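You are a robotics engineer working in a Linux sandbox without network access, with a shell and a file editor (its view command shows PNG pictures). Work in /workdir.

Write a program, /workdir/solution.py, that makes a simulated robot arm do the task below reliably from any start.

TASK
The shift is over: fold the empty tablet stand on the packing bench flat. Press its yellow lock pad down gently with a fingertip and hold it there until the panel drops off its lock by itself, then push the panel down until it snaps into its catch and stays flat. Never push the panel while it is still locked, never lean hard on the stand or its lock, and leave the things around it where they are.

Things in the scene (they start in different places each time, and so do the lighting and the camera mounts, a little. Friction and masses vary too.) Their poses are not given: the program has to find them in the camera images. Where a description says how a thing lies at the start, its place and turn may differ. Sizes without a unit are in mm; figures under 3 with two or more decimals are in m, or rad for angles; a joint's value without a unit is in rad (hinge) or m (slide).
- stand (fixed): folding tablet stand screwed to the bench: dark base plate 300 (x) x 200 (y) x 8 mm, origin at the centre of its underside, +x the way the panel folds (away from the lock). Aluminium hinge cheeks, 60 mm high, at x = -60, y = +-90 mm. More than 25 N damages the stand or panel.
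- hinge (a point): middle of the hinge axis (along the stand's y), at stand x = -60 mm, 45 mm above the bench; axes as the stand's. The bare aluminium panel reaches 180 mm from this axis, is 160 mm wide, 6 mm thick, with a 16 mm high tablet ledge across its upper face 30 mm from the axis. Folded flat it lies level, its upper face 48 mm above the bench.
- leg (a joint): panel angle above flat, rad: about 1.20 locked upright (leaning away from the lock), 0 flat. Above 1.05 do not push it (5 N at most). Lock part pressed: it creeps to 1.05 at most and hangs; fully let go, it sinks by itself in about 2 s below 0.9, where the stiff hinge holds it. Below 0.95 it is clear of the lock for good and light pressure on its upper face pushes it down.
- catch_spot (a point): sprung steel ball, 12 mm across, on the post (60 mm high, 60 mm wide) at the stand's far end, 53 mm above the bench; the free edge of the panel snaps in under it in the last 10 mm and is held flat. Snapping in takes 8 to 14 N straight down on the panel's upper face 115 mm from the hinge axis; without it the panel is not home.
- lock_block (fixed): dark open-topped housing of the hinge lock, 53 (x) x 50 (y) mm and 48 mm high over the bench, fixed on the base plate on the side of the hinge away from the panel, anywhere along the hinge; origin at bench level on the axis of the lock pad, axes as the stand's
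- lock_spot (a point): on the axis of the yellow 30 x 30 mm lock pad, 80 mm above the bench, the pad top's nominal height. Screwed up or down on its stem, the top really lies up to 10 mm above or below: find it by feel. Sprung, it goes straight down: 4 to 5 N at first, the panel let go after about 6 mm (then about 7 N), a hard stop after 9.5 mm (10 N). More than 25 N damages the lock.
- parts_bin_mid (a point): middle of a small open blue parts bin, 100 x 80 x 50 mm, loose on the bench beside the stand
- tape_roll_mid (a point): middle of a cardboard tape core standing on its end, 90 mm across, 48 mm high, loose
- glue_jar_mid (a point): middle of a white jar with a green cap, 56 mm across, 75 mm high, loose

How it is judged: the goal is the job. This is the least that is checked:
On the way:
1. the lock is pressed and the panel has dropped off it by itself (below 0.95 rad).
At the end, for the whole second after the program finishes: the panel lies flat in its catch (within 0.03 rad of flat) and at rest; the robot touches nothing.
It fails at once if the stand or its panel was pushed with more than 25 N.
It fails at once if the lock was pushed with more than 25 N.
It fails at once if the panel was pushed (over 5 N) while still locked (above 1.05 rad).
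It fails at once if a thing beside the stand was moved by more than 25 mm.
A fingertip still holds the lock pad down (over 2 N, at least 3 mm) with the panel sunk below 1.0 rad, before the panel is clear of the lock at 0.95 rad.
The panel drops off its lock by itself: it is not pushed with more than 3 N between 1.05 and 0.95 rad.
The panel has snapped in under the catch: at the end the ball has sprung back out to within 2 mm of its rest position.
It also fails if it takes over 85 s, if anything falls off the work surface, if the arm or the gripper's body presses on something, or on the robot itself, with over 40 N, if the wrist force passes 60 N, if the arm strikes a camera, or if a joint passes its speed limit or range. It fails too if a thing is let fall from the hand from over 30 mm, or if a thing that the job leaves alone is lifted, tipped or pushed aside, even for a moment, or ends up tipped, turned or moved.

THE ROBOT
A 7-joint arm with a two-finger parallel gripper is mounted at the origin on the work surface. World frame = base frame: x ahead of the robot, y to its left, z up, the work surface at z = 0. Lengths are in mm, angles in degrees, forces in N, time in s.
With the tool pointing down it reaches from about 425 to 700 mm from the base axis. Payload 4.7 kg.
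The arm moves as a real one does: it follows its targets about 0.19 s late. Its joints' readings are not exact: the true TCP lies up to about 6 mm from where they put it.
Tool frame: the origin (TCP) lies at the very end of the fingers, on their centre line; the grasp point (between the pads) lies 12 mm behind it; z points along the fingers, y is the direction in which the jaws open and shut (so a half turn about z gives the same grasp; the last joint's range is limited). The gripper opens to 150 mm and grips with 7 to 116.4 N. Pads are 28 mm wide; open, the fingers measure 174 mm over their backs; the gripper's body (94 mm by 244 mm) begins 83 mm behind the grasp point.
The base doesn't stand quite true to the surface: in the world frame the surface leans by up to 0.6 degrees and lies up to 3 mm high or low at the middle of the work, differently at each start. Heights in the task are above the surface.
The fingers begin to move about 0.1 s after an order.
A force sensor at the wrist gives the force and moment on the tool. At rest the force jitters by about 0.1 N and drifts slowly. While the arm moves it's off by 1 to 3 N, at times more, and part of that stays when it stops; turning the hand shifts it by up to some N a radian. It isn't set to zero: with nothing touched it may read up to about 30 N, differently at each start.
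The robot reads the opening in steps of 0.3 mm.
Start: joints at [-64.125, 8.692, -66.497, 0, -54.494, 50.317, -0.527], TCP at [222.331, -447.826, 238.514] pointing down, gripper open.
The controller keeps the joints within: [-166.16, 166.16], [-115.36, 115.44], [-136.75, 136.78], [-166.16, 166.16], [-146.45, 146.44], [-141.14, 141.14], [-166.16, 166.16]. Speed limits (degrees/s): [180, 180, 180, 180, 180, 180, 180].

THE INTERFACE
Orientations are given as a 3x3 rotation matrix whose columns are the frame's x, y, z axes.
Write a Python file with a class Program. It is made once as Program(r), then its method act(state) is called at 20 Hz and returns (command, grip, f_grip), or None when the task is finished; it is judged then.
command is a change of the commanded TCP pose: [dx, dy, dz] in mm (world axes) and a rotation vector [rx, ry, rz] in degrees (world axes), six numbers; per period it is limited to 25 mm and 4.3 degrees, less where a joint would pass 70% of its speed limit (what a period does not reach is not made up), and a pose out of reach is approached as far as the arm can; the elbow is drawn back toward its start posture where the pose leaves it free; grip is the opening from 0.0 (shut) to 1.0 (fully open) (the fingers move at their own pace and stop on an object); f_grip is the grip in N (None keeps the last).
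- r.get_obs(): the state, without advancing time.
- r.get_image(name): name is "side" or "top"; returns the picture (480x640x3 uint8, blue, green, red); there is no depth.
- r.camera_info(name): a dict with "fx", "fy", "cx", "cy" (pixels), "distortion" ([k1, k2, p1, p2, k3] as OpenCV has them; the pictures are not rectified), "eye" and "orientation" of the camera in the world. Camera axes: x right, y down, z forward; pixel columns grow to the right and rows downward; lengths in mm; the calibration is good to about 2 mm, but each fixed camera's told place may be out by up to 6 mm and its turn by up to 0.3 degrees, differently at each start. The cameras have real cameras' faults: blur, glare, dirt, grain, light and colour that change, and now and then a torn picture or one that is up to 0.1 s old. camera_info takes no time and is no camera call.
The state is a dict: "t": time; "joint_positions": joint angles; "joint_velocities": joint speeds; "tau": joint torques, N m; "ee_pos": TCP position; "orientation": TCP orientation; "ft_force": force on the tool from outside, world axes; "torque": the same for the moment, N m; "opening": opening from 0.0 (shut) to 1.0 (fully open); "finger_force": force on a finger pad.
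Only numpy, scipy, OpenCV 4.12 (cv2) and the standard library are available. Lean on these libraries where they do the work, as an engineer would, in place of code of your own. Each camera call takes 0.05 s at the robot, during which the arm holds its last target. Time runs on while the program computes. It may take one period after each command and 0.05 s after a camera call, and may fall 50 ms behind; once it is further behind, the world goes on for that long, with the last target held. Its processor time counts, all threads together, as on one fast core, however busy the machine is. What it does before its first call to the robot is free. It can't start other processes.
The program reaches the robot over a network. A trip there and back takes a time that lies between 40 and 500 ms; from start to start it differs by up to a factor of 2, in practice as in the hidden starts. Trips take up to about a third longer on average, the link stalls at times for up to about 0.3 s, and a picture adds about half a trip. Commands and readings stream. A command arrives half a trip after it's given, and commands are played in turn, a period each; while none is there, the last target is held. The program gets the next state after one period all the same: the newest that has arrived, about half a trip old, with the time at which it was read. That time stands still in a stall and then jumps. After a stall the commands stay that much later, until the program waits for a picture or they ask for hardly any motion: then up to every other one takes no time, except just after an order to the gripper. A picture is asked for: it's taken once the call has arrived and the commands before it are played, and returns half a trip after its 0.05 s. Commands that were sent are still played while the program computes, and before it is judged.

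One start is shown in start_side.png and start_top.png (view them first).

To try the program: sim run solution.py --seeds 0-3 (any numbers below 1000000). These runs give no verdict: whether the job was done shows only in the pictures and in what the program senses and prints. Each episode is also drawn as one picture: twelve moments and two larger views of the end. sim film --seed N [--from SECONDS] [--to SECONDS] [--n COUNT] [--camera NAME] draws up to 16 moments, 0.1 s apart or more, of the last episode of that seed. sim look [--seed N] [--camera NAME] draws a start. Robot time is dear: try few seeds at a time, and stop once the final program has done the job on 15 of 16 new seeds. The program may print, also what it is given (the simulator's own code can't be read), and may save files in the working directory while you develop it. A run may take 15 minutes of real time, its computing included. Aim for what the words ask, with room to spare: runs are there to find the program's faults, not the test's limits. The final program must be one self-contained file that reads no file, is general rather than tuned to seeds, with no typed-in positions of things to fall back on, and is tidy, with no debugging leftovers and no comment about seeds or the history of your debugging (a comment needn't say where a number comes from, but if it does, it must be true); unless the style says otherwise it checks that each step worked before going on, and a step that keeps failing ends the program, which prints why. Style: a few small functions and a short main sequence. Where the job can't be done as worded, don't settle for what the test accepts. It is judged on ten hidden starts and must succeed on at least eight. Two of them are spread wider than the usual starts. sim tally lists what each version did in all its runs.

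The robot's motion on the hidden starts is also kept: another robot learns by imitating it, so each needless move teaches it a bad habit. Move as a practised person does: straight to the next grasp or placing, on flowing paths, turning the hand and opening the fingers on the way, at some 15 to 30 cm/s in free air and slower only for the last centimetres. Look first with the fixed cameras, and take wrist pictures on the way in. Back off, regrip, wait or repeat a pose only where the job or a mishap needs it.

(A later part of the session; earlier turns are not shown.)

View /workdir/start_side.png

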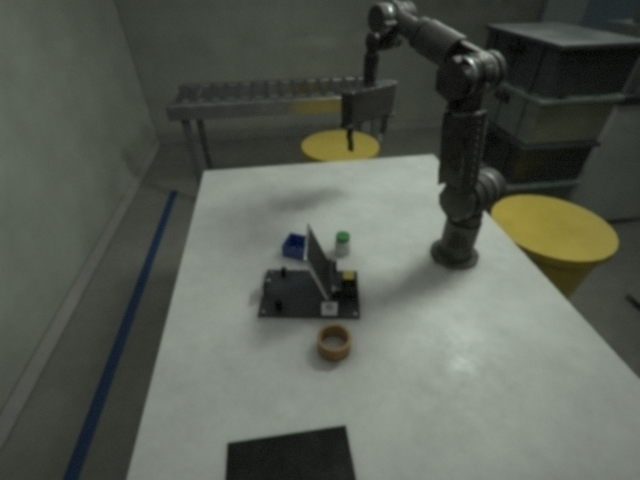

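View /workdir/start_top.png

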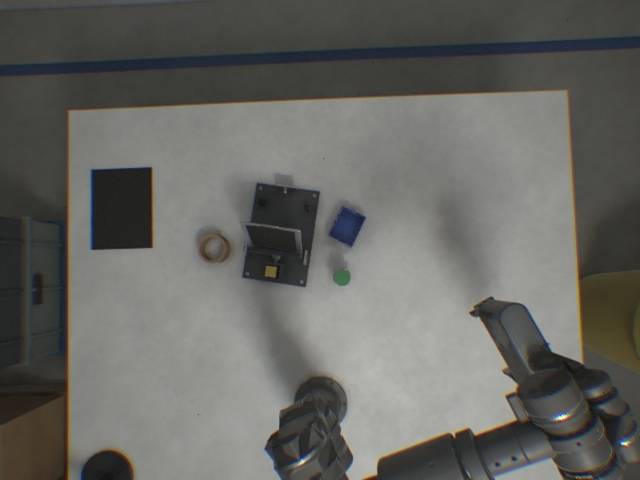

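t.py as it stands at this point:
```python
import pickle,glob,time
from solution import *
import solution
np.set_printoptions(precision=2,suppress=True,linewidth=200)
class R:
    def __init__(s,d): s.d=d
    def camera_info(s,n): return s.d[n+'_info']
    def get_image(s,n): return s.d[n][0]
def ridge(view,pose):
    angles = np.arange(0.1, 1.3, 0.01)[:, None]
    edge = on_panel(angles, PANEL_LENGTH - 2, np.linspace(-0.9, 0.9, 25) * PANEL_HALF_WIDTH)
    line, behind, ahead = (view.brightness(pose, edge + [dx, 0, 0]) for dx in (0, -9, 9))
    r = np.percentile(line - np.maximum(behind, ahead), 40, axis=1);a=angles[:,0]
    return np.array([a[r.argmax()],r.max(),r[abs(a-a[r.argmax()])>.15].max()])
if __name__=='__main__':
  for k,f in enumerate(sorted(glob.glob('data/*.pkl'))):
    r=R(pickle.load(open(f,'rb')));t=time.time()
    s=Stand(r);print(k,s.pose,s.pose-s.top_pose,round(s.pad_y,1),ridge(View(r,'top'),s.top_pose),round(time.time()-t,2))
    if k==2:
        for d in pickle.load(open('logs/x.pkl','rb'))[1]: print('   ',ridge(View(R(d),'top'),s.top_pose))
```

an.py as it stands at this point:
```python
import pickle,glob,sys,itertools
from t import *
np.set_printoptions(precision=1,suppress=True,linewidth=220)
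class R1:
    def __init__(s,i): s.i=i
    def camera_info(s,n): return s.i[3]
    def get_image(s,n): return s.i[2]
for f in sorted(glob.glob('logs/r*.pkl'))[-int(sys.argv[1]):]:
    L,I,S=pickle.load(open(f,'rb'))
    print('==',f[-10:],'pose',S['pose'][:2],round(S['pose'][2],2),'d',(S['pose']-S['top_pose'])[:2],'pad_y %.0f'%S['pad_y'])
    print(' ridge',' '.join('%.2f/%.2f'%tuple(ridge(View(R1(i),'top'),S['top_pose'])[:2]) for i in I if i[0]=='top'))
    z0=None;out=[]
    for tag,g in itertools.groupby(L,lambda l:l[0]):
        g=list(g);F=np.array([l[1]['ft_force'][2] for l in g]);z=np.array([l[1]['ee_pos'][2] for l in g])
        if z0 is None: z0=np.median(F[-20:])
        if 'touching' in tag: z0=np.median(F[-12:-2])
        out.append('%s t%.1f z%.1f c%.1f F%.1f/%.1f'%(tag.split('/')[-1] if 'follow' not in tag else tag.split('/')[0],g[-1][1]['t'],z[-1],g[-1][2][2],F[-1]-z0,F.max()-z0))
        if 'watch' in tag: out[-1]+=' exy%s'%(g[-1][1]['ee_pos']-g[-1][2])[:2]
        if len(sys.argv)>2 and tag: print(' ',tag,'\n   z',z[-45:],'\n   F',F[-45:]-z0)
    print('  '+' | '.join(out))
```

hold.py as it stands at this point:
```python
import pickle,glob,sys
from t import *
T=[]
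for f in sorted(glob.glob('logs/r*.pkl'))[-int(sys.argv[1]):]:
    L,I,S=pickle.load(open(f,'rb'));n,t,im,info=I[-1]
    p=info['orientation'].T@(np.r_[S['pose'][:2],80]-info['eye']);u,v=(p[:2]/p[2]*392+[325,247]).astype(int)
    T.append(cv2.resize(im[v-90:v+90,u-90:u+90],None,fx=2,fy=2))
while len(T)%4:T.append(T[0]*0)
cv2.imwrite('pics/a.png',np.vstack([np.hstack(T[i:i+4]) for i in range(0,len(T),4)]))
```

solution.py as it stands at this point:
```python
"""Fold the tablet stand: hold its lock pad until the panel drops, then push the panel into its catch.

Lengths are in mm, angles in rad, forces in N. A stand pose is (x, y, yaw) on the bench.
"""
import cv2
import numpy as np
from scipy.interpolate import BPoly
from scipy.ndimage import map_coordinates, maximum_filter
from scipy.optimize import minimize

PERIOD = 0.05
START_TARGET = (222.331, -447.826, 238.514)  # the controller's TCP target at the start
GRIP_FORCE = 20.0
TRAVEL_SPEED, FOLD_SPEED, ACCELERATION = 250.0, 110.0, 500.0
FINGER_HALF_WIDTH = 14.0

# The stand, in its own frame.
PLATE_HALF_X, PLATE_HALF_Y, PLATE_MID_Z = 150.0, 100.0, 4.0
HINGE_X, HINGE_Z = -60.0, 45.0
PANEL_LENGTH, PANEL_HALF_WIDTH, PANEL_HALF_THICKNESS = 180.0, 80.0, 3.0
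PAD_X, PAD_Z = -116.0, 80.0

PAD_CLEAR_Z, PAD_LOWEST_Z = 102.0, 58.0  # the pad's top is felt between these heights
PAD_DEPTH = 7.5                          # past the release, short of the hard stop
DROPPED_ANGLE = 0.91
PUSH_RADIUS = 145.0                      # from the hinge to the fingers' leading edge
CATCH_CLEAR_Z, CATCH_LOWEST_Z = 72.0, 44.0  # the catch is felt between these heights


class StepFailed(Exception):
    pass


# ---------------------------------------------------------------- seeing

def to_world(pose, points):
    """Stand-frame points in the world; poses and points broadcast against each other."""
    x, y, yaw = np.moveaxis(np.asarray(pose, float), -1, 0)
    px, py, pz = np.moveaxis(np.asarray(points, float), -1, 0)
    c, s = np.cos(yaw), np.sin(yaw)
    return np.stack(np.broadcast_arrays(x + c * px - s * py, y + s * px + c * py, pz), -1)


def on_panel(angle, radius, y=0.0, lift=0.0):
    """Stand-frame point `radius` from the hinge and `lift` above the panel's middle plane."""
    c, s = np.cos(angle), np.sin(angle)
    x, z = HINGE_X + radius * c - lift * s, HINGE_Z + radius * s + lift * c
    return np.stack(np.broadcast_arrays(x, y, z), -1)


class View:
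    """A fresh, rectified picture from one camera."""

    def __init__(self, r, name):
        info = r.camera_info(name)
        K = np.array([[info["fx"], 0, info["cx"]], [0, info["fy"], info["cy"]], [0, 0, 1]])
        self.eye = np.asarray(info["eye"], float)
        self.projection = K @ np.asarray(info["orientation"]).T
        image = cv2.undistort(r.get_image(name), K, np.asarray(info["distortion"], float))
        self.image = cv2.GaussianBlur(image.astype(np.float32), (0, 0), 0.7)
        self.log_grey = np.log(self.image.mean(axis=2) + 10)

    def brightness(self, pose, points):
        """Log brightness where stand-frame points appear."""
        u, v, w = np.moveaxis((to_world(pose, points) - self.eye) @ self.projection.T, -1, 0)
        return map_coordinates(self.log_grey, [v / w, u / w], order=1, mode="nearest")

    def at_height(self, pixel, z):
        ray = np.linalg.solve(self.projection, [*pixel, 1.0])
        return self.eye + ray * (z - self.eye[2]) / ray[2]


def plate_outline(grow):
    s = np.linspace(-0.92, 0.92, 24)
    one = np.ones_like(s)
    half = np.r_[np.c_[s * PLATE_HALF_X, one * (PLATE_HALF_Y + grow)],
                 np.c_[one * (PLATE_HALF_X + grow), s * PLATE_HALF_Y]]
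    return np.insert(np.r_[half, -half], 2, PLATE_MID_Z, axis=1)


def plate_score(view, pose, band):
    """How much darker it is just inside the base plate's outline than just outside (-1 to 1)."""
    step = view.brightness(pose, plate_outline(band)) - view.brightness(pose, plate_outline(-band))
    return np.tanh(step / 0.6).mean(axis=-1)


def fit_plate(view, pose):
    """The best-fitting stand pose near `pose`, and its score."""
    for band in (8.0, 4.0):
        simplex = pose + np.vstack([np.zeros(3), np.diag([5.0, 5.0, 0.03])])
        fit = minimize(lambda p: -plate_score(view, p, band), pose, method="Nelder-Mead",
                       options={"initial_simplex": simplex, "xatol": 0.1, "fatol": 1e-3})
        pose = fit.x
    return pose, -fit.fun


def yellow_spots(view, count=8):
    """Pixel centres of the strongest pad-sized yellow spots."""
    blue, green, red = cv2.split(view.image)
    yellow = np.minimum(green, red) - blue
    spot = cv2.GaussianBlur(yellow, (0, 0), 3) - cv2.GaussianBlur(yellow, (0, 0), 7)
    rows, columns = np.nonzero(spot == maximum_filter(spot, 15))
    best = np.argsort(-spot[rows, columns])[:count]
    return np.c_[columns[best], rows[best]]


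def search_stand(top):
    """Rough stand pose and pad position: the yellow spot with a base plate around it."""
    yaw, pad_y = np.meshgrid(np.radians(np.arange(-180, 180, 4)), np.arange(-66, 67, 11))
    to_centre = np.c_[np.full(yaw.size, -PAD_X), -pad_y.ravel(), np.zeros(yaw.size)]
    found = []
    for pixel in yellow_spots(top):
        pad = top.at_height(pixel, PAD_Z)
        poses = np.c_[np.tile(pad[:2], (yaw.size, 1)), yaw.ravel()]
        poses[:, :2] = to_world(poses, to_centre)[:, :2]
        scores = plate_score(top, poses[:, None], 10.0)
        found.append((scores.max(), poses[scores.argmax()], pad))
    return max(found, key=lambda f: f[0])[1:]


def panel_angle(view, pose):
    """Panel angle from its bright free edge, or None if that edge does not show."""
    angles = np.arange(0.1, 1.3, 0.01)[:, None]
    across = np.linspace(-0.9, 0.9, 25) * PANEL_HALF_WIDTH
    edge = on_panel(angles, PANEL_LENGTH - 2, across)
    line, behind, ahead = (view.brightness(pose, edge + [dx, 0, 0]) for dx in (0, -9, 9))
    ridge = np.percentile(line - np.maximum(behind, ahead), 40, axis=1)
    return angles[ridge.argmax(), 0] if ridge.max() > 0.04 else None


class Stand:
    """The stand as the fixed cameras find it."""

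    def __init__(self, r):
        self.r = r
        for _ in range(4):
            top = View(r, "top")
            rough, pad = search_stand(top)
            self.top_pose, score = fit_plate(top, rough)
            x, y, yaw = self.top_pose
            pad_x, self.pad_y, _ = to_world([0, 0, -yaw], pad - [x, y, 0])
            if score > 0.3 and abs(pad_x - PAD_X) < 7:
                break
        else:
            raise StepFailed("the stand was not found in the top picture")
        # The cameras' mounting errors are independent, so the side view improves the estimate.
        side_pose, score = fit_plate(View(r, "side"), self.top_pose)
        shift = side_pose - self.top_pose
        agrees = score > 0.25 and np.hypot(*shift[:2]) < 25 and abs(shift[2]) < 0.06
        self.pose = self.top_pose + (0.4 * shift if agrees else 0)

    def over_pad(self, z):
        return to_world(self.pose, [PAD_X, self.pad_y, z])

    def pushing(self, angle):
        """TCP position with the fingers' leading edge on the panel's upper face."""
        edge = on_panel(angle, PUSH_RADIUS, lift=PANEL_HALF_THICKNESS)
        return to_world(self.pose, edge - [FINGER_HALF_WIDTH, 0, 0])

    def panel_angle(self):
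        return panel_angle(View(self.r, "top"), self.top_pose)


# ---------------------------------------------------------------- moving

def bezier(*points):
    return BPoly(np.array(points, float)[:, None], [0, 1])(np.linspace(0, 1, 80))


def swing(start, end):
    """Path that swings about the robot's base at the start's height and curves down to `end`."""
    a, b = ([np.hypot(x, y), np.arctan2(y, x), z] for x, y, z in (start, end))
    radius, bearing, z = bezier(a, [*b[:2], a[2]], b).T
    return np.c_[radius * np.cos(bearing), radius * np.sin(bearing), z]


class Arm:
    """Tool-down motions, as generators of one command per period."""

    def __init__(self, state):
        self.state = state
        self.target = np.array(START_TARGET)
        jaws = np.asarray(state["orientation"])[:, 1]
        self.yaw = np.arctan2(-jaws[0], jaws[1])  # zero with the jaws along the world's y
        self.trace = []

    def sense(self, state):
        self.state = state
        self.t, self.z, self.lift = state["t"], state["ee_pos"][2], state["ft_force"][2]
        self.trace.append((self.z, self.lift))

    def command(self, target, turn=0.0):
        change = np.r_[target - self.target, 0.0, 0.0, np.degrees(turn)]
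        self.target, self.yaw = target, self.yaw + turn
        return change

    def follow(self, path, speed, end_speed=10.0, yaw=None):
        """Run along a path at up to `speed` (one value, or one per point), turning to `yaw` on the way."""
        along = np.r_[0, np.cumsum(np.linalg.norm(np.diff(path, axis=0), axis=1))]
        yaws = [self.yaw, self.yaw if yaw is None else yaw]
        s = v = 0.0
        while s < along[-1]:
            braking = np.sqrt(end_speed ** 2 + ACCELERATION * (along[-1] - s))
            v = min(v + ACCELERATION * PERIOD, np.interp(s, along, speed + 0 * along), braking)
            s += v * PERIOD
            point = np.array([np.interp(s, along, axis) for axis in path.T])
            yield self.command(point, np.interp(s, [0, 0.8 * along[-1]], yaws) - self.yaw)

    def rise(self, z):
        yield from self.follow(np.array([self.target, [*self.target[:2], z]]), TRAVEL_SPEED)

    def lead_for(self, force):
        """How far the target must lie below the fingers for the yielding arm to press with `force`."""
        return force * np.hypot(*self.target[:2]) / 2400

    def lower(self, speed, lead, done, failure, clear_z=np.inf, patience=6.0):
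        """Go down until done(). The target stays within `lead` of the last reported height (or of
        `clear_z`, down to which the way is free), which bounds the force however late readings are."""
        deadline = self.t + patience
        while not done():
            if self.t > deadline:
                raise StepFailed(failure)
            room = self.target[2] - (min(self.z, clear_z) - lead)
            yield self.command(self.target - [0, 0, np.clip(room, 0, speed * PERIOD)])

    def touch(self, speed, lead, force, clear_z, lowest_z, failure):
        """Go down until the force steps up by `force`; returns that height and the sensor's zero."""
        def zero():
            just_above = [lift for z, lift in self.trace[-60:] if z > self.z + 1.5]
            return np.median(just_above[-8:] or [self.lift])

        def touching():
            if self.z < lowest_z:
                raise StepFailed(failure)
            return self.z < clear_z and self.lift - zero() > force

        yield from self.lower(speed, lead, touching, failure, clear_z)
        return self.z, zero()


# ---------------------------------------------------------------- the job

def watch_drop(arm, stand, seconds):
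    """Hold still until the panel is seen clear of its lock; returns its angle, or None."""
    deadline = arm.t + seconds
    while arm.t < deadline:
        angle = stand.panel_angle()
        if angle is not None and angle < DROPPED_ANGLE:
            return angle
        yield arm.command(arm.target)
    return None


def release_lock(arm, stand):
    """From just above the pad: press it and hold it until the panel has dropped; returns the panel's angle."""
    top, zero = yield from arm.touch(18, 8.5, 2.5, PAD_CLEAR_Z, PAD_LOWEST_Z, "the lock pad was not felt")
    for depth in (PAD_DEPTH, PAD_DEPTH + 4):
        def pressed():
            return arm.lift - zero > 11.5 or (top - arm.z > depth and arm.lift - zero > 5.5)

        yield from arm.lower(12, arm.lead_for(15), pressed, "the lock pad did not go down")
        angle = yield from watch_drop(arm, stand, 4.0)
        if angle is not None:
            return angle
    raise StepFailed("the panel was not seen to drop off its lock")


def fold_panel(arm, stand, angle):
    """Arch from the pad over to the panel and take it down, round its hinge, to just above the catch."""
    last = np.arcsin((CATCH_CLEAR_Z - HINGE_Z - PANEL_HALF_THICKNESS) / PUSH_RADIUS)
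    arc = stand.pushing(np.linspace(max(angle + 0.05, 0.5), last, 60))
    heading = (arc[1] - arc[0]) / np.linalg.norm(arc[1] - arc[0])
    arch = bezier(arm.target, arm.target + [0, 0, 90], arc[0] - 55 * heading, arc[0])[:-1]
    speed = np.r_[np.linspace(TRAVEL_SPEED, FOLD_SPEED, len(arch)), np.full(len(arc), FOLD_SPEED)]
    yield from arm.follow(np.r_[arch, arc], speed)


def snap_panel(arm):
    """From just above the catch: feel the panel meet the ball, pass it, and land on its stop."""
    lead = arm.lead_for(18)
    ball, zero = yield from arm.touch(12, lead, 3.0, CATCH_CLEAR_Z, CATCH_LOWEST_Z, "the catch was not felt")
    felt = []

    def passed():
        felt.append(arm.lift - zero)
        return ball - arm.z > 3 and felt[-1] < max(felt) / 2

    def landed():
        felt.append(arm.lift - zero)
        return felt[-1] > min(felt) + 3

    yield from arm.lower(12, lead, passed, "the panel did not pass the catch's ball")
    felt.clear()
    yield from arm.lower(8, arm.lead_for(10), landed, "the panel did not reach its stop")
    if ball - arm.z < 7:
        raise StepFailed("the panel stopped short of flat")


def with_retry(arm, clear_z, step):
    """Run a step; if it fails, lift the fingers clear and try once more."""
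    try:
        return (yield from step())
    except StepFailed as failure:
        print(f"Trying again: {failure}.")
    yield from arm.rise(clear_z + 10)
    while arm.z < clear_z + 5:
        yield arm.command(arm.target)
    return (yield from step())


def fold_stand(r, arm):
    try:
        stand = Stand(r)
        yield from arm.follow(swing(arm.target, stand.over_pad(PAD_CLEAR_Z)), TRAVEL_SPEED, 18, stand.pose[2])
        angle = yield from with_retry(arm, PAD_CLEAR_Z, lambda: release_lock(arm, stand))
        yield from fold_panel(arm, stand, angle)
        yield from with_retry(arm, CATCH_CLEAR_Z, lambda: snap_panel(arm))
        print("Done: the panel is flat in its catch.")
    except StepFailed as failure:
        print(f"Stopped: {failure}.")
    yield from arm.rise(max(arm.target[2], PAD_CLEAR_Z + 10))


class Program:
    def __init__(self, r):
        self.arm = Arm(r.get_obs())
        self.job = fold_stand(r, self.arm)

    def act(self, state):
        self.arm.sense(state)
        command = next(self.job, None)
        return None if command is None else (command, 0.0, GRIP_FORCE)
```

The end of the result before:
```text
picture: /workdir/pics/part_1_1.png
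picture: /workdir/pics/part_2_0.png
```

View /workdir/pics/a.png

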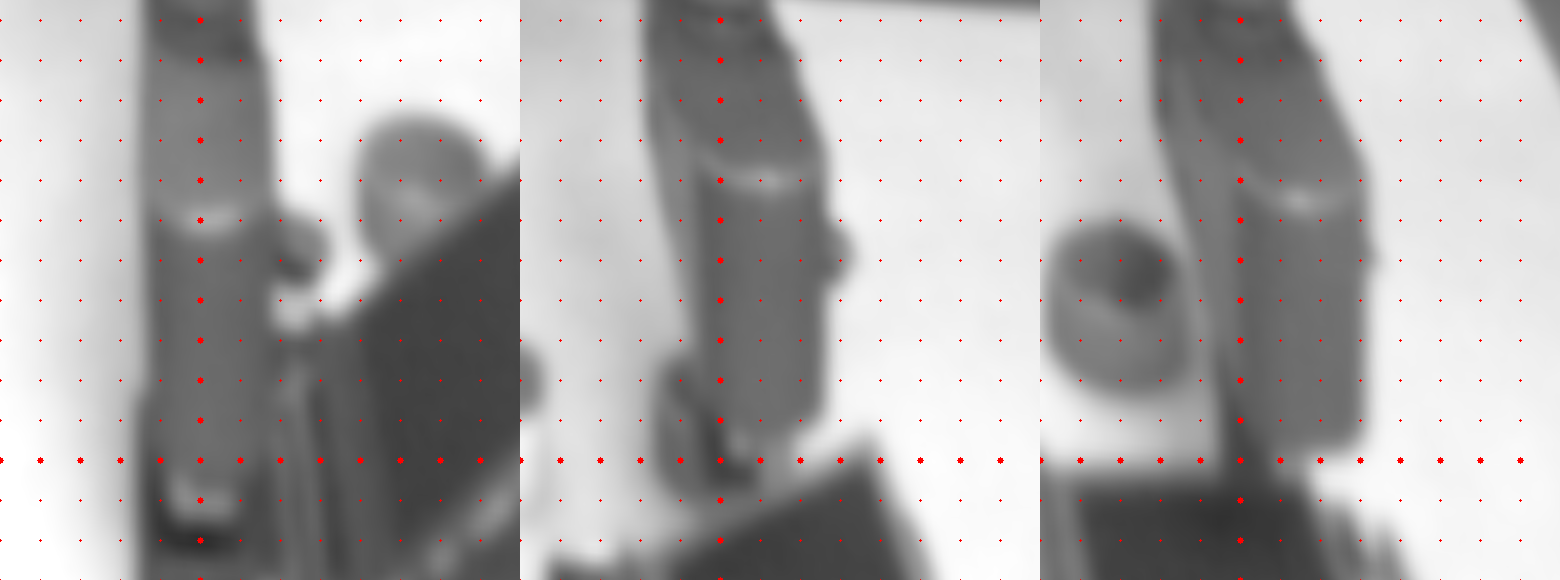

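```bash
cd /workdir; cat > clr.py <<'E'
from solution import *
from scipy.spatial import cKDTree
import itertools
def box(x,y,z): return np.array(list(itertools.product(*[np.linspace(a,b,n) for a,b,n in(x,y,z)])))
hand=np.r_[box((-30,65,5),(-122,122,14),(90,200,6)),box((-14,14,2),(-15,15,2),(0,90,8))]
def panel(a):
    r,y=np.meshgrid(np.linspace(0,180,46),np.linspace(-80,80,41));return cKDTree(on_panel(a,r.ravel(),y.ravel(),3))
P=panel(1.2)
for rel in(-1.2,-.9,-.6,0,.6,1.2):
  w=[]
  for az,rho,py in itertools.product((-.6,-.3,0,.3,.6),(390,500),(-45,45)):
    yaw=az+rel;pad=rho*np.array([np.cos(az),np.sin(az),0]);pose=np.r_[to_world([*pad[:2],yaw],[116,-py,0])[:2],yaw]
    a=Arm({'orientation':np.array([[-.447,.894,0],[.894,.447,0],[0,0,-1]])});m=1e9
    for _ in a.follow(swing(a.target,to_world(pose,[-116,py,102])),250,18,yaw):
        H=to_world([*a.target[:2],a.yaw],hand+[0,0,a.target[2]]);m=min(m,P.query(to_world([0,0,-yaw],H-[*pose[:2],0]))[0].min())
    w.append(m)
  print(rel,round(min(w)))
E
python3 clr.py
```

```text
-1.2 1
-0.9 1
-0.6 5
0 42
0.6 42
1.2 42
```

```bash
cd /workdir; python3 - <<'E'
s=open('solution.py').read()
a=s.index('def swing');b=s.index('class Arm')
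s=s[:a]+'''def swing(*points):
    """Curve with the given control points that swings about the robot's base."""
    radius, bearing, z = bezier(*([np.hypot(x, y), np.arctan2(y, x), z] for x, y, z in points)).T
    return np.c_[radius * np.cos(bearing), radius * np.sin(bearing), z]


'''+s[b:]
s=s.replace('''    def over_pad(self, z):
        return to_world(self.pose, [PAD_X, self.pad_y, z])
''','''    def over_pad(self, z, back=0.0):
        return to_world(self.pose, [PAD_X - back, self.pad_y, z])
''')
s=s.replace('''def watch_drop(''','''def reach_pad(arm, stand):
    """Swing in high and from the lock's side, clear of the upright panel, to just above the pad."""
    path = swing(arm.target, stand.over_pad(270, back=70), stand.over_pad(230), stand.over_pad(PAD_CLEAR_Z))
    yield from arm.follow(path, TRAVEL_SPEED, PAD_SPEED, stand.pose[2])


def watch_drop(''')
s=s.replace("yield from arm.follow(swing(arm.target, stand.over_pad(PAD_CLEAR_Z)), TRAVEL_SPEED, 18, stand.pose[2])","yield from reach_pad(arm, stand)")
s=s.replace("TRAVEL_SPEED, FOLD_SPEED, ACCELERATION = 250.0, 110.0, 500.0\n","TRAVEL_SPEED, FOLD_SPEED, PAD_SPEED, CATCH_SPEED = 250.0, 110.0, 18.0, 12.0\nACCELERATION = 500.0\n")
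s=s.replace("arm.touch(18, 8.5, 2.5, PAD","arm.touch(PAD_SPEED, 8.5, PAD").replace("arm.touch(12, lead, 3.0, CATCH","arm.touch(CATCH_SPEED, lead, CATCH")
s=s.replace("arm.lower(12, arm","arm.lower(PAD_SPEED, arm").replace("arm.lower(12, lead","arm.lower(CATCH_SPEED, lead").replace("arm.lower(8, arm","arm.lower(CATCH_SPEED, arm")
s=s.replace("def touch(self, speed, lead, force, clear_z","def touch(self, speed, lead, clear_z").replace("steps up by `force`;","steps up;").replace("zero() > force","zero() > TOUCH_FORCE")
s=s.replace("GRIP_FORCE = 20.0","GRIP_FORCE, TOUCH_FORCE = 20.0, 2.5")
s=s.replace("DROPPED_ANGLE = 0.91","DROPPED_ANGLE = 0.925").replace("np.percentile(line - np.maximum(behind, ahead), 40, axis=1)","np.median(line - np.maximum(behind, ahead), axis=1)")
s=s.replace("[0, 0.8 * along[-1]]","[0, 0.7 * along[-1]]")
s=s.replace("        self.state = state\n","")
open('solution.py','w').write(s)
c=open('clr.py').read()
c=c.replace("for _ in a.follow(swing(a.target,to_world(pose,[-116,py,102])),250,18,yaw):","S=Stand.__new__(Stand);S.pose=pose;S.pad_y=py\n    for _ in reach_pad(a,S):\n        rm=min(rm,np.hypot(*a.target[:2])-rho)").replace("w=[]","w=[];rm=0").replace("round(min(w)))","round(min(w)),round(rm))")
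open('clr.py','w').write(c)
E
sed -i 's/np.percentile(line - np.maximum(behind, ahead), 40, axis=1)/np.median(line - np.maximum(behind, ahead), axis=1)/' t.py
python3 clr.py; python3 t.py
```

```text
-1.2 24 -9
-0.9 29 -18
-0.6 30 -25
0 42 -31
0.6 42 -25
1.2 42 -9
0 [542.51  63.11   0.29] [-2.92  0.59  0.  ] 37.9 [ 1.2   0.11 -0.  ] 0.18
1 [489.98 235.83   0.54] [ 2.14 -3.12  0.  ] -5.7 [ 1.19  0.5  -0.01] 0.18
2 [593.2   38.09  -0.15] [ 1.06  3.16 -0.  ] 19.8 [ 1.2   0.36 -0.01] 0.16
    [ 0.81  0.31 -0.  ]
    [ 0.71  0.27 -0.  ]
    [0.67 0.3  0.  ]
    [ 1.   -0.02 -0.03]
    [ 0.57 -0.   -0.  ]
3 [522.32 174.06   0.35] [-0.11 -0.03  0.  ] -5.7 [ 1.2   0.25 -0.  ] 0.17
4 [559.59 -63.78  -0.37] [2.68 1.07 0.  ] -9.2 [ 1.19  0.69 -0.01] 0.18
5 [574.33 -77.77   0.26] [-0.76  1.41 -0.01] -4.0 [ 1.2   0.42 -0.01] 0.17
6 [560.26 -20.93  -0.19] [ 0.94  1.08 -0.  ] 12.0 [1.19 0.89 0.  ] 0.17
7 [564.7   33.55  -0.16] [-0.9  -0.83 -0.  ] -7.9 [ 1.2   0.54 -0.01] 0.18
8 [515.88 -15.58  -0.62] [ 1.48  0.98 -0.  ] 31.2 [1.2  0.57 0.  ] 0.17
9 [ 538.2  -155.05   -0.33] [-0.51  5.58  0.01] 33.2 [ 1.19  0.56 -0.01] 0.17
10 [ 556.12 -125.03   -0.24] [0.79 3.26 0.01] -30.0 [ 1.19  0.76 -0.01] 0.17
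11 [580.03 -61.67  -0.17] [5.7  0.07 0.  ] 34.8 [ 1.2   0.4  -0.02] 0.17
12 [542.28  54.    -0.08] [1.42 1.98 0.  ] -19.7 [ 1.21  0.5  -0.  ] 0.17
13 [555.43  -8.6    0.05] [-3.46 -0.91 -0.  ] 39.2 [ 1.19  0.4  -0.01] 0.19
```

```bash
cd /workdir; cat solution.py wrap.txt > dev.py; sim run dev.py --seeds 100-104 | grep -v logs; python3 an.py 5
```

```text
seed 100: ran (15.47 s, 0.12 s of it while the program computed)
  peaks (forces smoothed over 0.04 s; joint_speed as a share of its limit): {'wrist_N': 10.87, 'joint_speed': 0.18}
  printed:
    Done: the panel is flat in its catch.
seed 101: ran (15.41 s, 0.14 s of it while the program computed)
  peaks (forces smoothed over 0.04 s; joint_speed as a share of its limit): {'wrist_N': 11.39, 'joint_speed': 0.2}
  printed:
    Done: the panel is flat in its catch.
seed 102: ran (14.92 s, 0.13 s of it while the program computed)
  peaks (forces smoothed over 0.04 s; joint_speed as a share of its limit): {'wrist_N': 11.38, 'joint_speed': 0.19}
  printed:
    Done: the panel is flat in its catch.
seed 103: ran (14.1 s, 0.14 s of it while the program computed)
  peaks (forces smoothed over 0.04 s; joint_speed as a share of its limit): {'wrist_N': 8.84, 'joint_speed': 0.2}
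  printed:
    Done: the panel is flat in its catch.
seed 104: ran (14.92 s, 0.13 s of it while the program computed)
  peaks (forces smoothed over 0.04 s; joint_speed as a share of its limit): {'wrist_N': 11.21, 'joint_speed': 0.19}
  printed:
    Done: the panel is flat in its catch.
seed 100 drawn, picture: /workdir/pics/film_23_100.png
seed 101 drawn, picture: /workdir/pics/film_23_101.png
seed 102 drawn, picture: /workdir/pics/film_23_102.png
seed 103 drawn, picture: /workdir/pics/film_23_103.png
seed 104 drawn, picture: /workdir/pics/film_23_104.png
5 run
== 616325.pkl pose [504.9  48.7] -0.56 d [3.  4.1] pad_y 11
 ridge 1.19/0.99 0.92/0.76
  reach_pad t4.1 z130.6 c102.0 F-0.8/1.9 | touching t6.0 z75.4 c68.7 F0.0/0.4 | pressed t7.4 z67.1 c64.4 F7.7/7.9 | fold_panel t10.1 z99.4 c72.0 F1.8/8.6 | touching t11.7 z59.0 c54.8 F-0.4/0.6 | passed t12.3 z55.0 c50.8 F4.3/6.5 | landed t13.2 z47.9 c45.5 F0.3/3.0 | rise t14.0 z84.9 c112.0 F-0.2/6.7 |  t14.0 z91.0 c112.0 F-1.2/-1.2
== 962889.pkl pose [ 551.1 -145.4] -0.26 d [-1.2 -1.6] pad_y -32
 ridge 1.21/0.76 1.01/0.68 0.97/0.66 0.94/0.70 0.90/0.68
  reach_pad t3.0 z126.5 c102.0 F-0.3/2.5 | touching t4.7 z77.5 c71.4 F-0.3/0.6 | pressed t5.7 z69.5 c66.7 F7.8/7.8 | watch_drop t6.3 z68.1 c66.7 F8.8/8.8 exy[ 0.1 -0.2] | fold_panel t9.2 z93.6 c72.0 F1.0/9.0 | touching t10.8 z58.3 c54.2 F0.0/0.8 | passed t11.3 z53.7 c48.9 F3.5/6.3 | landed t11.8 z47.4 c44.7 F-1.4/2.2 | rise t12.6 z88.3 c112.0 F-0.5/5.4 |  t12.7 z93.1 c112.0 F-0.0/-0.0
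== 120173.pkl pose [578.5 -66.8] -0.59 d [-1.  -3.6] pad_y -3
 ridge 1.19/0.35 0.97/0.28 0.93/0.31 0.90/0.32
  reach_pad t3.6 z125.2 c102.0 F0.1/2.5 | touching t5.5 z74.8 c68.7 F0.1/0.8 | pressed t6.8 z66.7 c63.7 F8.1/8.1 | watch_drop t7.1 z65.8 c63.7 F8.6/8.6 exy[ 0.2 -0. ] | fold_panel t10.0 z93.0 c72.0 F1.3/8.9 | touching t11.6 z58.0 c53.4 F2.0/2.0 | passed t12.1 z54.0 c49.1 F3.3/6.1 | landed t12.7 z47.5 c44.8 F-1.4/3.0 | rise t13.5 z88.3 c112.0 F-1.7/3.8 |  t13.5 z93.0 c112.0 F-1.9/-1.9
== 962037.pkl pose [566.6 -44.1] 0.05 d [-0.7 -0.5] pad_y 33
 ridge 1.22/0.54 1.01/0.54 0.97/0.54 0.94/0.56 0.91/0.56
  reach_pad t3.5 z126.6 c102.0 F-1.1/2.7 | touching t5.6 z73.9 c65.4 F-0.4/0.5 | pressed t6.7 z65.8 c63.0 F8.0/8.0 | watch_drop t7.3 z64.7 c63.0 F8.4/8.4 exy[0.2 0.1] | fold_panel t10.3 z96.0 c72.0 F0.9/8.7 | touching t11.8 z59.6 c55.2 F2.3/2.3 | passed t12.3 z55.6 c50.9 F3.7/6.7 | landed t13.1 z48.5 c45.8 F0.7/2.7 | rise t13.9 z85.7 c112.0 F-0.7/4.9 |  t14.0 z92.6 c112.0 F-1.0/-1.0
== 903643.pkl pose [587.6 -25.5] -0.39 d [ 0.7 -0.7] pad_y 20
 ridge 1.19/0.42 0.96/0.32 0.93/0.37 0.88/0.38
  reach_pad t3.9 z131.8 c102.0 F1.2/2.4 | touching t5.1 z87.4 c80.4 F0.0/0.6 | pressed t6.3 z79.6 c76.6 F8.1/8.1 | watch_drop t6.7 z78.7 c76.6 F8.8/8.8 exy[0.1 0.1] | fold_panel t9.7 z97.6 c72.0 F2.6/9.0 | touching t11.4 z58.0 c53.1 F2.4/2.4 | passed t11.9 z54.0 c49.1 F3.9/7.0 | landed t12.6 z47.5 c44.8 F0.4/3.3 | rise t13.4 z81.3 c112.0 F-0.6/6.1 |  t13.5 z88.0 c112.0 F-0.9/-0.9
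```

View /workdir/pics/film_23_100.png

```bash
cd /workdir; sed -n 1,30p solution.py; sed -n '/- moving/,$p' solution.py
```

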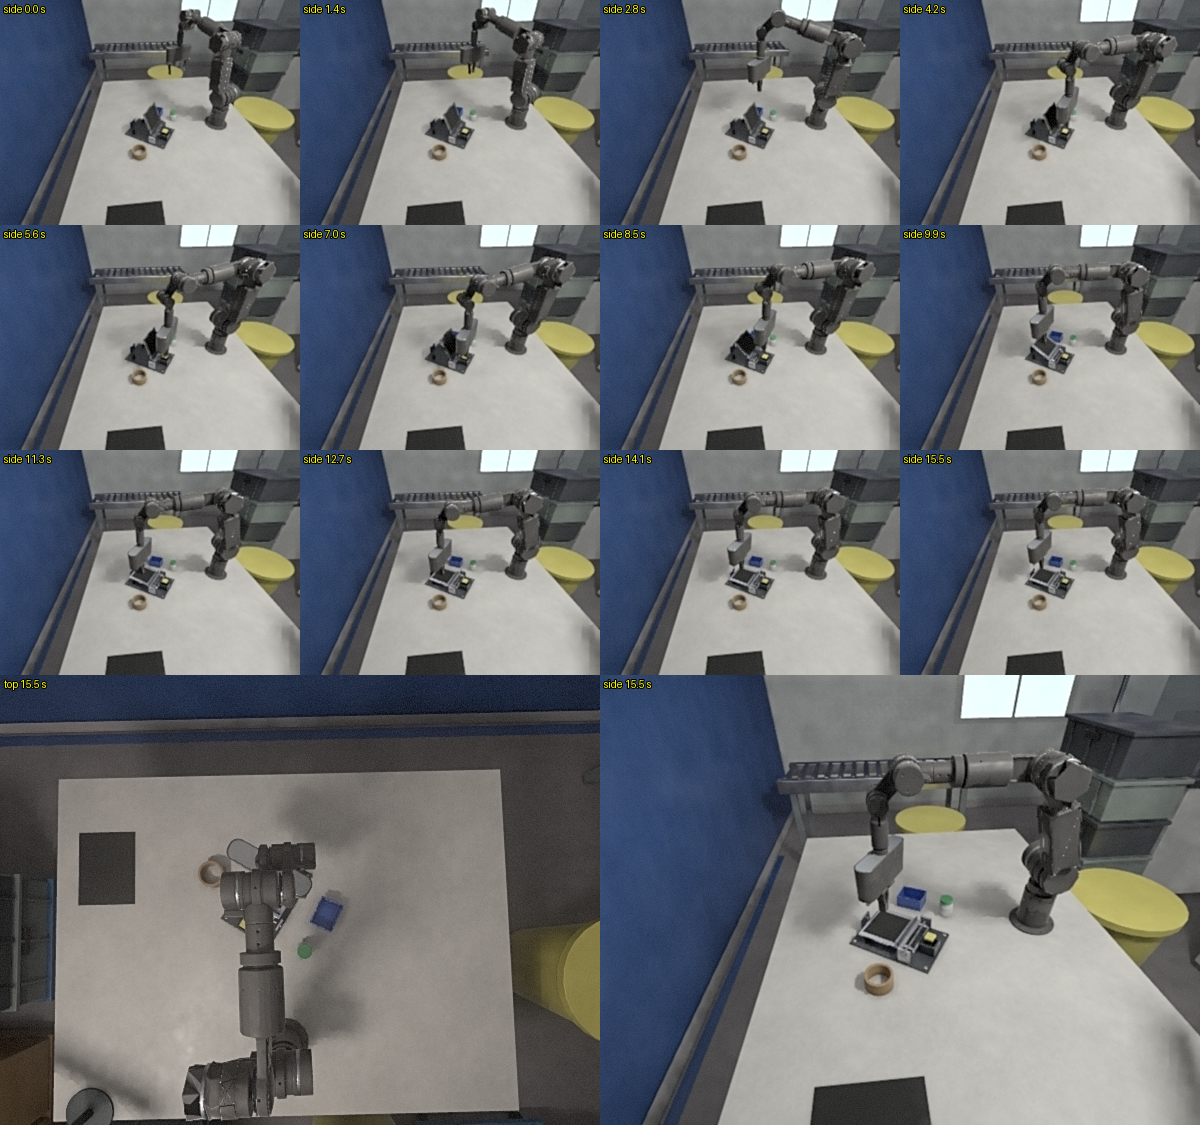

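```text
"""Fold the tablet stand: hold its lock pad until the panel drops, then push the panel into its catch.

Lengths are in mm, angles in rad, forces in N. A stand pose is (x, y, yaw) on the bench.
"""
import cv2
import numpy as np
from scipy.interpolate import BPoly
from scipy.ndimage import map_coordinates, maximum_filter
from scipy.optimize import minimize

PERIOD = 0.05
START_TARGET = (222.331, -447.826, 238.514)  # the controller's TCP target at the start
GRIP_FORCE, TOUCH_FORCE = 20.0, 2.5
TRAVEL_SPEED, FOLD_SPEED, PAD_SPEED, CATCH_SPEED = 250.0, 110.0, 18.0, 12.0
ACCELERATION = 500.0
FINGER_HALF_WIDTH = 14.0

# The stand, in its own frame.
PLATE_HALF_X, PLATE_HALF_Y, PLATE_MID_Z = 150.0, 100.0, 4.0
HINGE_X, HINGE_Z = -60.0, 45.0
PANEL_LENGTH, PANEL_HALF_WIDTH, PANEL_HALF_THICKNESS = 180.0, 80.0, 3.0
PAD_X, PAD_Z = -116.0, 80.0

PAD_CLEAR_Z, PAD_LOWEST_Z = 102.0, 58.0  # the pad's top is felt between these heights
PAD_DEPTH = 7.5                          # past the release, short of the hard stop
DROPPED_ANGLE = 0.925
PUSH_RADIUS = 145.0                      # from the hinge to the fingers' leading edge
CATCH_CLEAR_Z, CATCH_LOWEST_Z = 72.0, 44.0  # the catch is felt between these heights


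# ---------------------------------------------------------------- moving

def bezier(*points):
    return BPoly(np.array(points, float)[:, None], [0, 1])(np.linspace(0, 1, 80))


def swing(*points):
    """Curve with the given control points that swings about the robot's base."""
    radius, bearing, z = bezier(*([np.hypot(x, y), np.arctan2(y, x), z] for x, y, z in points)).T
    return np.c_[radius * np.cos(bearing), radius * np.sin(bearing), z]


class Arm:
    """Tool-down motions, as generators of one command per period."""

    def __init__(self, state):
        self.target = np.array(START_TARGET)
        jaws = np.asarray(state["orientation"])[:, 1]
        self.yaw = np.arctan2(-jaws[0], jaws[1])  # zero with the jaws along the world's y
        self.trace = []

    def sense(self, state):
        self.t, self.z, self.lift = state["t"], state["ee_pos"][2], state["ft_force"][2]
        self.trace.append((self.z, self.lift))

    def command(self, target, turn=0.0):
        change = np.r_[target - self.target, 0.0, 0.0, np.degrees(turn)]
        self.target, self.yaw = target, self.yaw + turn
        return change

    def follow(self, path, speed, end_speed=10.0, yaw=None):
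        """Run along a path at up to `speed` (one value, or one per point), turning to `yaw` on the way."""
        along = np.r_[0, np.cumsum(np.linalg.norm(np.diff(path, axis=0), axis=1))]
        yaws = [self.yaw, self.yaw if yaw is None else yaw]
        s = v = 0.0
        while s < along[-1]:
            braking = np.sqrt(end_speed ** 2 + ACCELERATION * (along[-1] - s))
            v = min(v + ACCELERATION * PERIOD, np.interp(s, along, speed + 0 * along), braking)
            s += v * PERIOD
            point = np.array([np.interp(s, along, axis) for axis in path.T])
            yield self.command(point, np.interp(s, [0, 0.7 * along[-1]], yaws) - self.yaw)

    def rise(self, z):
        yield from self.follow(np.array([self.target, [*self.target[:2], z]]), TRAVEL_SPEED)

    def lead_for(self, force):
        """How far the target must lie below the fingers for the yielding arm to press with `force`."""
        return force * np.hypot(*self.target[:2]) / 2400

    def lower(self, speed, lead, done, failure, clear_z=np.inf, patience=6.0):
        """Go down until done(). The target stays within `lead` of the last reported height (or of
        `clear_z`, down to which the way is free), which bounds the force however late readings are."""
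        deadline = self.t + patience
        while not done():
            if self.t > deadline:
                raise StepFailed(failure)
            room = self.target[2] - (min(self.z, clear_z) - lead)
            yield self.command(self.target - [0, 0, np.clip(room, 0, speed * PERIOD)])

    def touch(self, speed, lead, clear_z, lowest_z, failure):
        """Go down until the force steps up; returns that height and the sensor's zero."""
        def zero():
            just_above = [lift for z, lift in self.trace[-60:] if z > self.z + 1.5]
            return np.median(just_above[-8:] or [self.lift])

        def touching():
            if self.z < lowest_z:
                raise StepFailed(failure)
            return self.z < clear_z and self.lift - zero() > TOUCH_FORCE

        yield from self.lower(speed, lead, touching, failure, clear_z)
        return self.z, zero()


# ---------------------------------------------------------------- the job

def reach_pad(arm, stand):
    """Swing in high and from the lock's side, clear of the upright panel, to just above the pad."""
    path = swing(arm.target, stand.over_pad(270, back=70), stand.over_pad(230), stand.over_pad(PAD_CLEAR_Z))
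    yield from arm.follow(path, TRAVEL_SPEED, PAD_SPEED, stand.pose[2])


def watch_drop(arm, stand, seconds):
    """Hold still until the panel is seen clear of its lock; returns its angle, or None."""
    deadline = arm.t + seconds
    while arm.t < deadline:
        angle = stand.panel_angle()
        if angle is not None and angle < DROPPED_ANGLE:
            return angle
        yield arm.command(arm.target)
    return None


def release_lock(arm, stand):
    """From just above the pad: press it and hold it until the panel has dropped; returns the panel's angle."""
    top, zero = yield from arm.touch(PAD_SPEED, 8.5, PAD_CLEAR_Z, PAD_LOWEST_Z, "the lock pad was not felt")
    for depth in (PAD_DEPTH, PAD_DEPTH + 4):
        def pressed():
            return arm.lift - zero > 11.5 or (top - arm.z > depth and arm.lift - zero > 5.5)

        yield from arm.lower(PAD_SPEED, arm.lead_for(15), pressed, "the lock pad did not go down")
        angle = yield from watch_drop(arm, stand, 4.0)
        if angle is not None:
            return angle
    raise StepFailed("the panel was not seen to drop off its lock")


def fold_panel(arm, stand, angle):
    """Arch from the pad over to the panel and take it down, round its hinge, to just above the catch."""
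    last = np.arcsin((CATCH_CLEAR_Z - HINGE_Z - PANEL_HALF_THICKNESS) / PUSH_RADIUS)
    arc = stand.pushing(np.linspace(max(angle + 0.05, 0.5), last, 60))
    heading = (arc[1] - arc[0]) / np.linalg.norm(arc[1] - arc[0])
    arch = bezier(arm.target, arm.target + [0, 0, 90], arc[0] - 55 * heading, arc[0])[:-1]
    speed = np.r_[np.linspace(TRAVEL_SPEED, FOLD_SPEED, len(arch)), np.full(len(arc), FOLD_SPEED)]
    yield from arm.follow(np.r_[arch, arc], speed)


def snap_panel(arm):
    """From just above the catch: feel the panel meet the ball, pass it, and land on its stop."""
    lead = arm.lead_for(18)
    ball, zero = yield from arm.touch(CATCH_SPEED, lead, CATCH_CLEAR_Z, CATCH_LOWEST_Z, "the catch was not felt")
    felt = []

    def passed():
        felt.append(arm.lift - zero)
        return ball - arm.z > 3 and felt[-1] < max(felt) / 2

    def landed():
        felt.append(arm.lift - zero)
        return felt[-1] > min(felt) + 3

    yield from arm.lower(CATCH_SPEED, lead, passed, "the panel did not pass the catch's ball")
    felt.clear()
    yield from arm.lower(CATCH_SPEED, arm.lead_for(10), landed, "the panel did not reach its stop")
    if ball - arm.z < 7:
        raise StepFailed("the panel stopped short of flat")


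def with_retry(arm, clear_z, step):
    """Run a step; if it fails, lift the fingers clear and try once more."""
    try:
        return (yield from step())
    except StepFailed as failure:
        print(f"Trying again: {failure}.")
    yield from arm.rise(clear_z + 10)
    while arm.z < clear_z + 5:
        yield arm.command(arm.target)
    return (yield from step())


def fold_stand(r, arm):
    try:
        stand = Stand(r)
        yield from reach_pad(arm, stand)
        angle = yield from with_retry(arm, PAD_CLEAR_Z, lambda: release_lock(arm, stand))
        yield from fold_panel(arm, stand, angle)
        yield from with_retry(arm, CATCH_CLEAR_Z, lambda: snap_panel(arm))
        print("Done: the panel is flat in its catch.")
    except StepFailed as failure:
        print(f"Stopped: {failure}.")
    yield from arm.rise(max(arm.target[2], PAD_CLEAR_Z + 10))


class Program:
    def __init__(self, r):
        self.arm = Arm(r.get_obs())
        self.job = fold_stand(r, self.arm)

    def act(self, state):
        self.arm.sense(state)
        command = next(self.job, None)
        return None if command is None else (command, 0.0, GRIP_FORCE)
```

```bash
cd /workdir; python3 - <<'E'
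s=open('solution.py').read()
s=s.replace('''    felt.clear()
''','''    if np.median(felt) < 2:
        raise StepFailed("the catch's ball gave no steady resistance")
    felt.clear()
''').replace("ridge.max() > 0.04","ridge.max() > 0.025")
s=s.replace("np.interp(s, along, speed + 0 * along)","np.interp(s, along, speeds)").replace("        yaws = [","        speeds = np.broadcast_to(speed, along.shape)\n        yaws = [")
s=s.replace("# the controller's TCP target at the start","# the arm's start pose, from which commands add up")
open('solution.py','w').write(s)
E
sim run solution.py --seeds 200-207 | grep -v -e printed: -e drawn
```

```text
seed 200: ran (14.75 s, 0.1 s of it while the program computed)
  peaks (forces smoothed over 0.04 s; joint_speed as a share of its limit): {'wrist_N': 11.21, 'joint_speed': 0.18}
    Done: the panel is flat in its catch.
seed 201: ran (14.06 s, 0.09 s of it while the program computed)
  peaks (forces smoothed over 0.04 s; joint_speed as a share of its limit): {'wrist_N': 10.82, 'joint_speed': 0.21}
    Done: the panel is flat in its catch.
seed 202: ran (13.81 s, 0.08 s of it while the program computed)
  peaks (forces smoothed over 0.04 s; joint_speed as a share of its limit): {'wrist_N': 8.82, 'joint_speed': 0.2}
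    Done: the panel is flat in its catch.
seed 203: ran (13.82 s, 0.09 s of it while the program computed)
  peaks (forces smoothed over 0.04 s; joint_speed as a share of its limit): {'wrist_N': 11.04, 'joint_speed': 0.2}
    Done: the panel is flat in its catch.
seed 204: ran (14.47 s, 0.09 s of it while the program computed)
  peaks (forces smoothed over 0.04 s; joint_speed as a share of its limit): {'wrist_N': 8.93, 'joint_speed': 0.21}
    Done: the panel is flat in its catch.
seed 205: ran (14.19 s, 0.07 s of it while the program computed)
  peaks (forces smoothed over 0.04 s; joint_speed as a share of its limit): {'wrist_N': 8.83, 'joint_speed': 0.21}
    Done: the panel is flat in its catch.
seed 206: ran (15.06 s, 0.1 s of it while the program computed)
  peaks (forces smoothed over 0.04 s; joint_speed as a share of its limit): {'wrist_N': 11.57, 'joint_speed': 0.19}
    Done: the panel is flat in its catch.
seed 207: ran (13.78 s, 0.08 s of it while the program computed)
  peaks (forces smoothed over 0.04 s; joint_speed as a share of its limit): {'wrist_N': 10.77, 'joint_speed': 0.2}
    Done: the panel is flat in its catch.
8 run
```

```bash
cd /workdir; sim run solution.py --seeds 208-215 | grep -v -e printed: -e drawn; sim tally; python3 - <<'E'
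import cv2,glob,numpy as np
T=[]
for s in range(200,216):
    im=cv2.imread(glob.glob(f'pics/film_*_{s}.png')[0])[840:1040,780:1020]
    im=cv2.resize(im,None,fx=1.7,fy=1.7,interpolation=cv2.INTER_CUBIC);cv2.putText(im,str(s),(5,20),0,.6,(0,0,255),2);T.append(im)
cv2.imwrite('pics/a.png',np.vstack([np.hstack(T[i:i+4]) for i in range(0,16,4)]))
E
```

View /workdir/pics/a.png

```text
seed 208: ran (14.96 s, 0.12 s of it while the program computed)
  peaks (forces smoothed over 0.04 s; joint_speed as a share of its limit): {'wrist_N': 11.28, 'joint_speed': 0.19}
    Done: the panel is flat in its catch.
seed 209: ran (16.05 s, 0.08 s of it while the program computed)
  peaks (forces smoothed over 0.04 s; joint_speed as a share of its limit): {'wrist_N': 11.11, 'joint_speed': 0.17}
    Done: the panel is flat in its catch.
seed 210: ran (15.76 s, 0.08 s of it while the program computed)
  peaks (forces smoothed over 0.04 s; joint_speed as a share of its limit): {'wrist_N': 12.01, 'joint_speed': 0.19}
    Done: the panel is flat in its catch.
seed 211: ran (15.17 s, 0.09 s of it while the program computed)
  peaks (forces smoothed over 0.04 s; joint_speed as a share of its limit): {'wrist_N': 11.09, 'joint_speed': 0.18}
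    Done: the panel is flat in its catch.
seed 212: ran (13.72 s, 0.09 s of it while the program computed)
  peaks (forces smoothed over 0.04 s; joint_speed as a share of its limit): {'wrist_N': 11.43, 'joint_speed': 0.2}
    Done: the panel is flat in its catch.
seed 213: ran (15.82 s, 0.08 s of it while the program computed)
  peaks (forces smoothed over 0.04 s; joint_speed as a share of its limit): {'wrist_N': 8.66, 'joint_speed': 0.19}
    Done: the panel is flat in its catch.
seed 214: ran (14.2 s, 0.07 s of it while the program computed)
  peaks (forces smoothed over 0.04 s; joint_speed as a share of its limit): {'wrist_N': 8.86, 'joint_speed': 0.2}
    Done: the panel is flat in its catch.
seed 215: ran (14.3 s, 0.09 s of it while the program computed)
  peaks (forces smoothed over 0.04 s; joint_speed as a share of its limit): {'wrist_N': 11.58, 'joint_speed': 0.18}
    Done: the panel is flat in its catch.
8 run
version 1, grab.py: 2 runs, on seeds 0-1; peak wrist force 4 N, highest fall 0 mm, largest shift of a thing to be left alone 0 mm
version 2, grab.py: 12 runs, on seeds 2-13; peak wrist force 5 N, highest fall 0 mm, largest shift of a thing to be left alone 0 mm
version 3, exp.py: 1 runs, on seeds 2; peak wrist force 22 N, highest fall 0 mm, largest shift of a thing to be left alone 0 mm
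version 4, dev.py: 3 runs, on seeds 0-1,8; peak wrist force 11 N, highest fall 0 mm, largest shift of a thing to be left alone 0 mm
version 5, dev.py: 5 runs, on seeds 100-104; peak wrist force 11 N, highest fall 0 mm, largest shift of a thing to be left alone 0 mm
version 6, solution.py as it stands: 16 runs, on seeds 200-215; peak wrist force 12 N, highest fall 0 mm, largest shift of a thing to be left alone 0 mm
```

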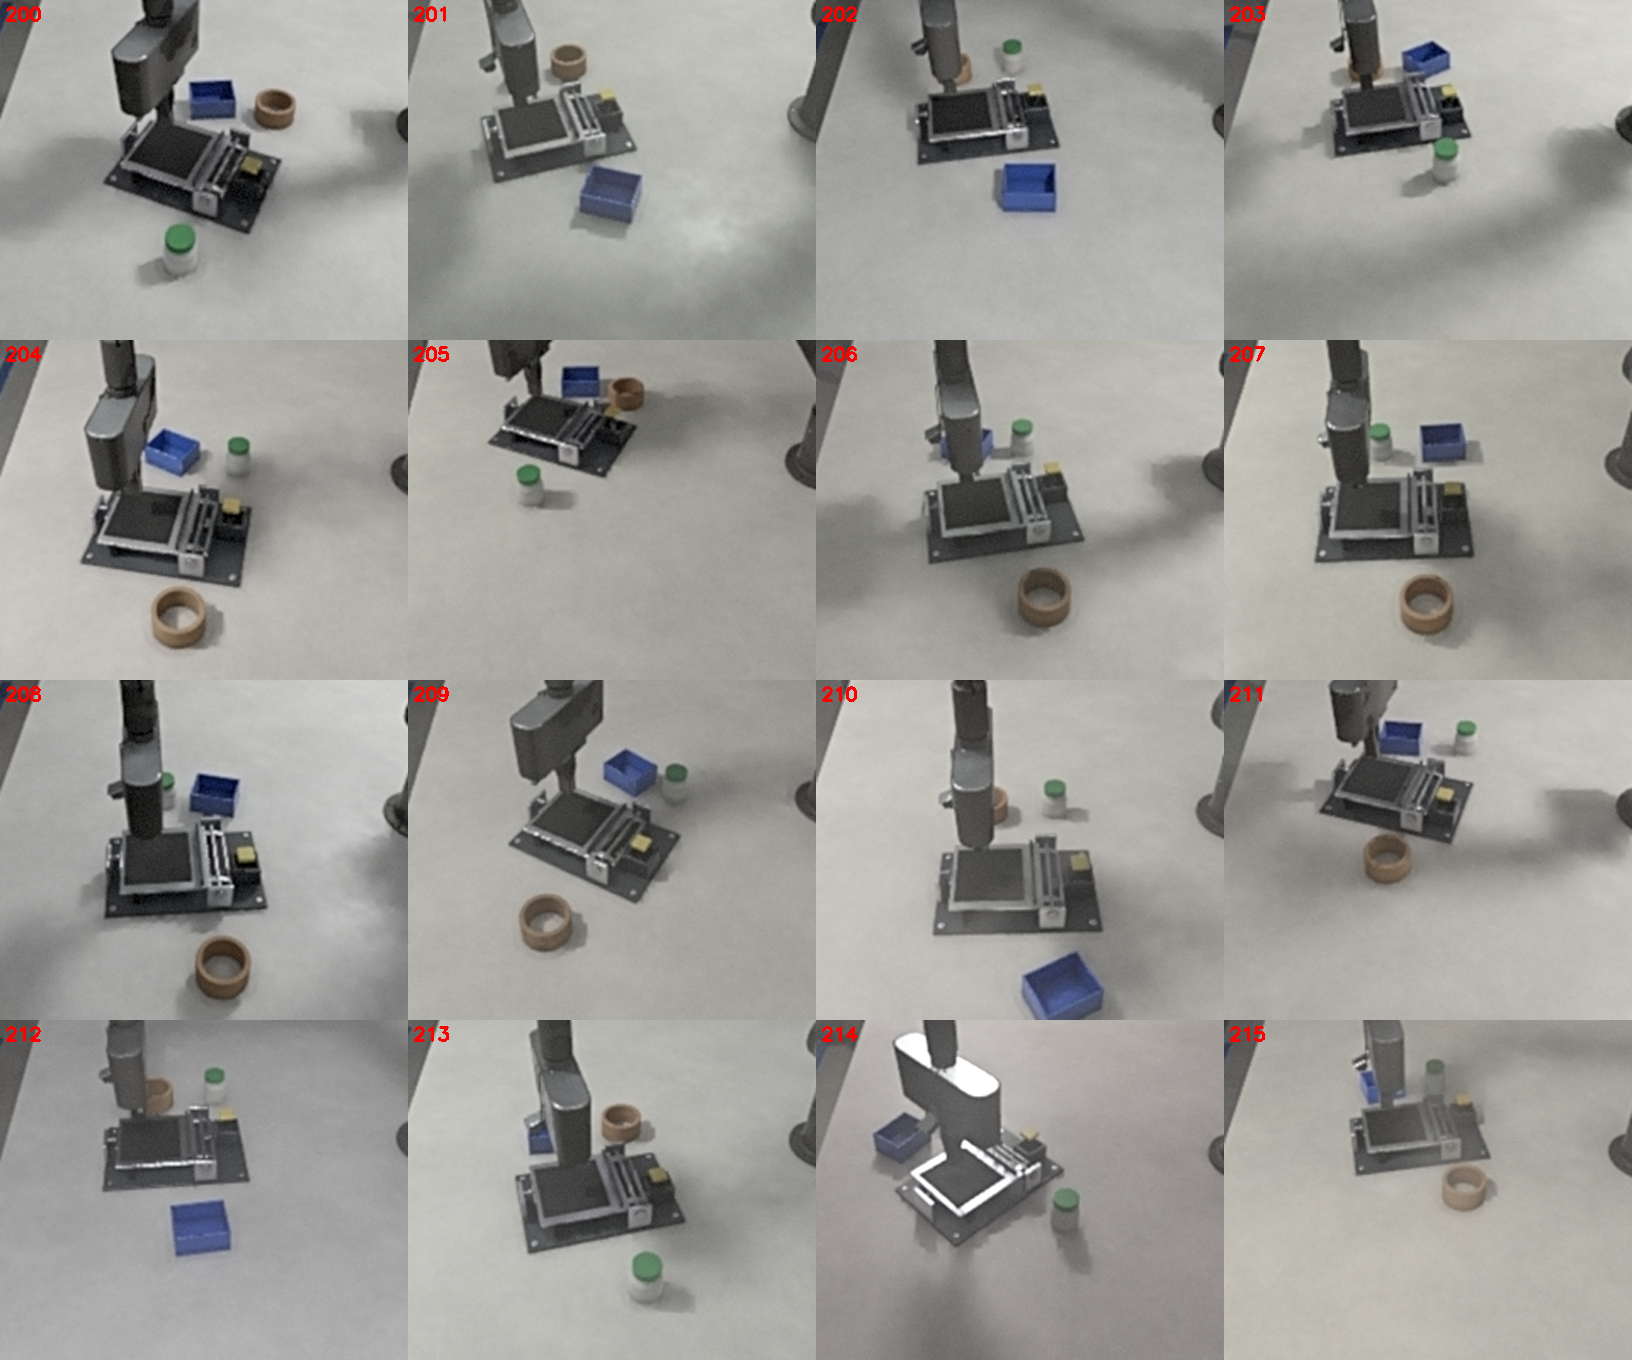

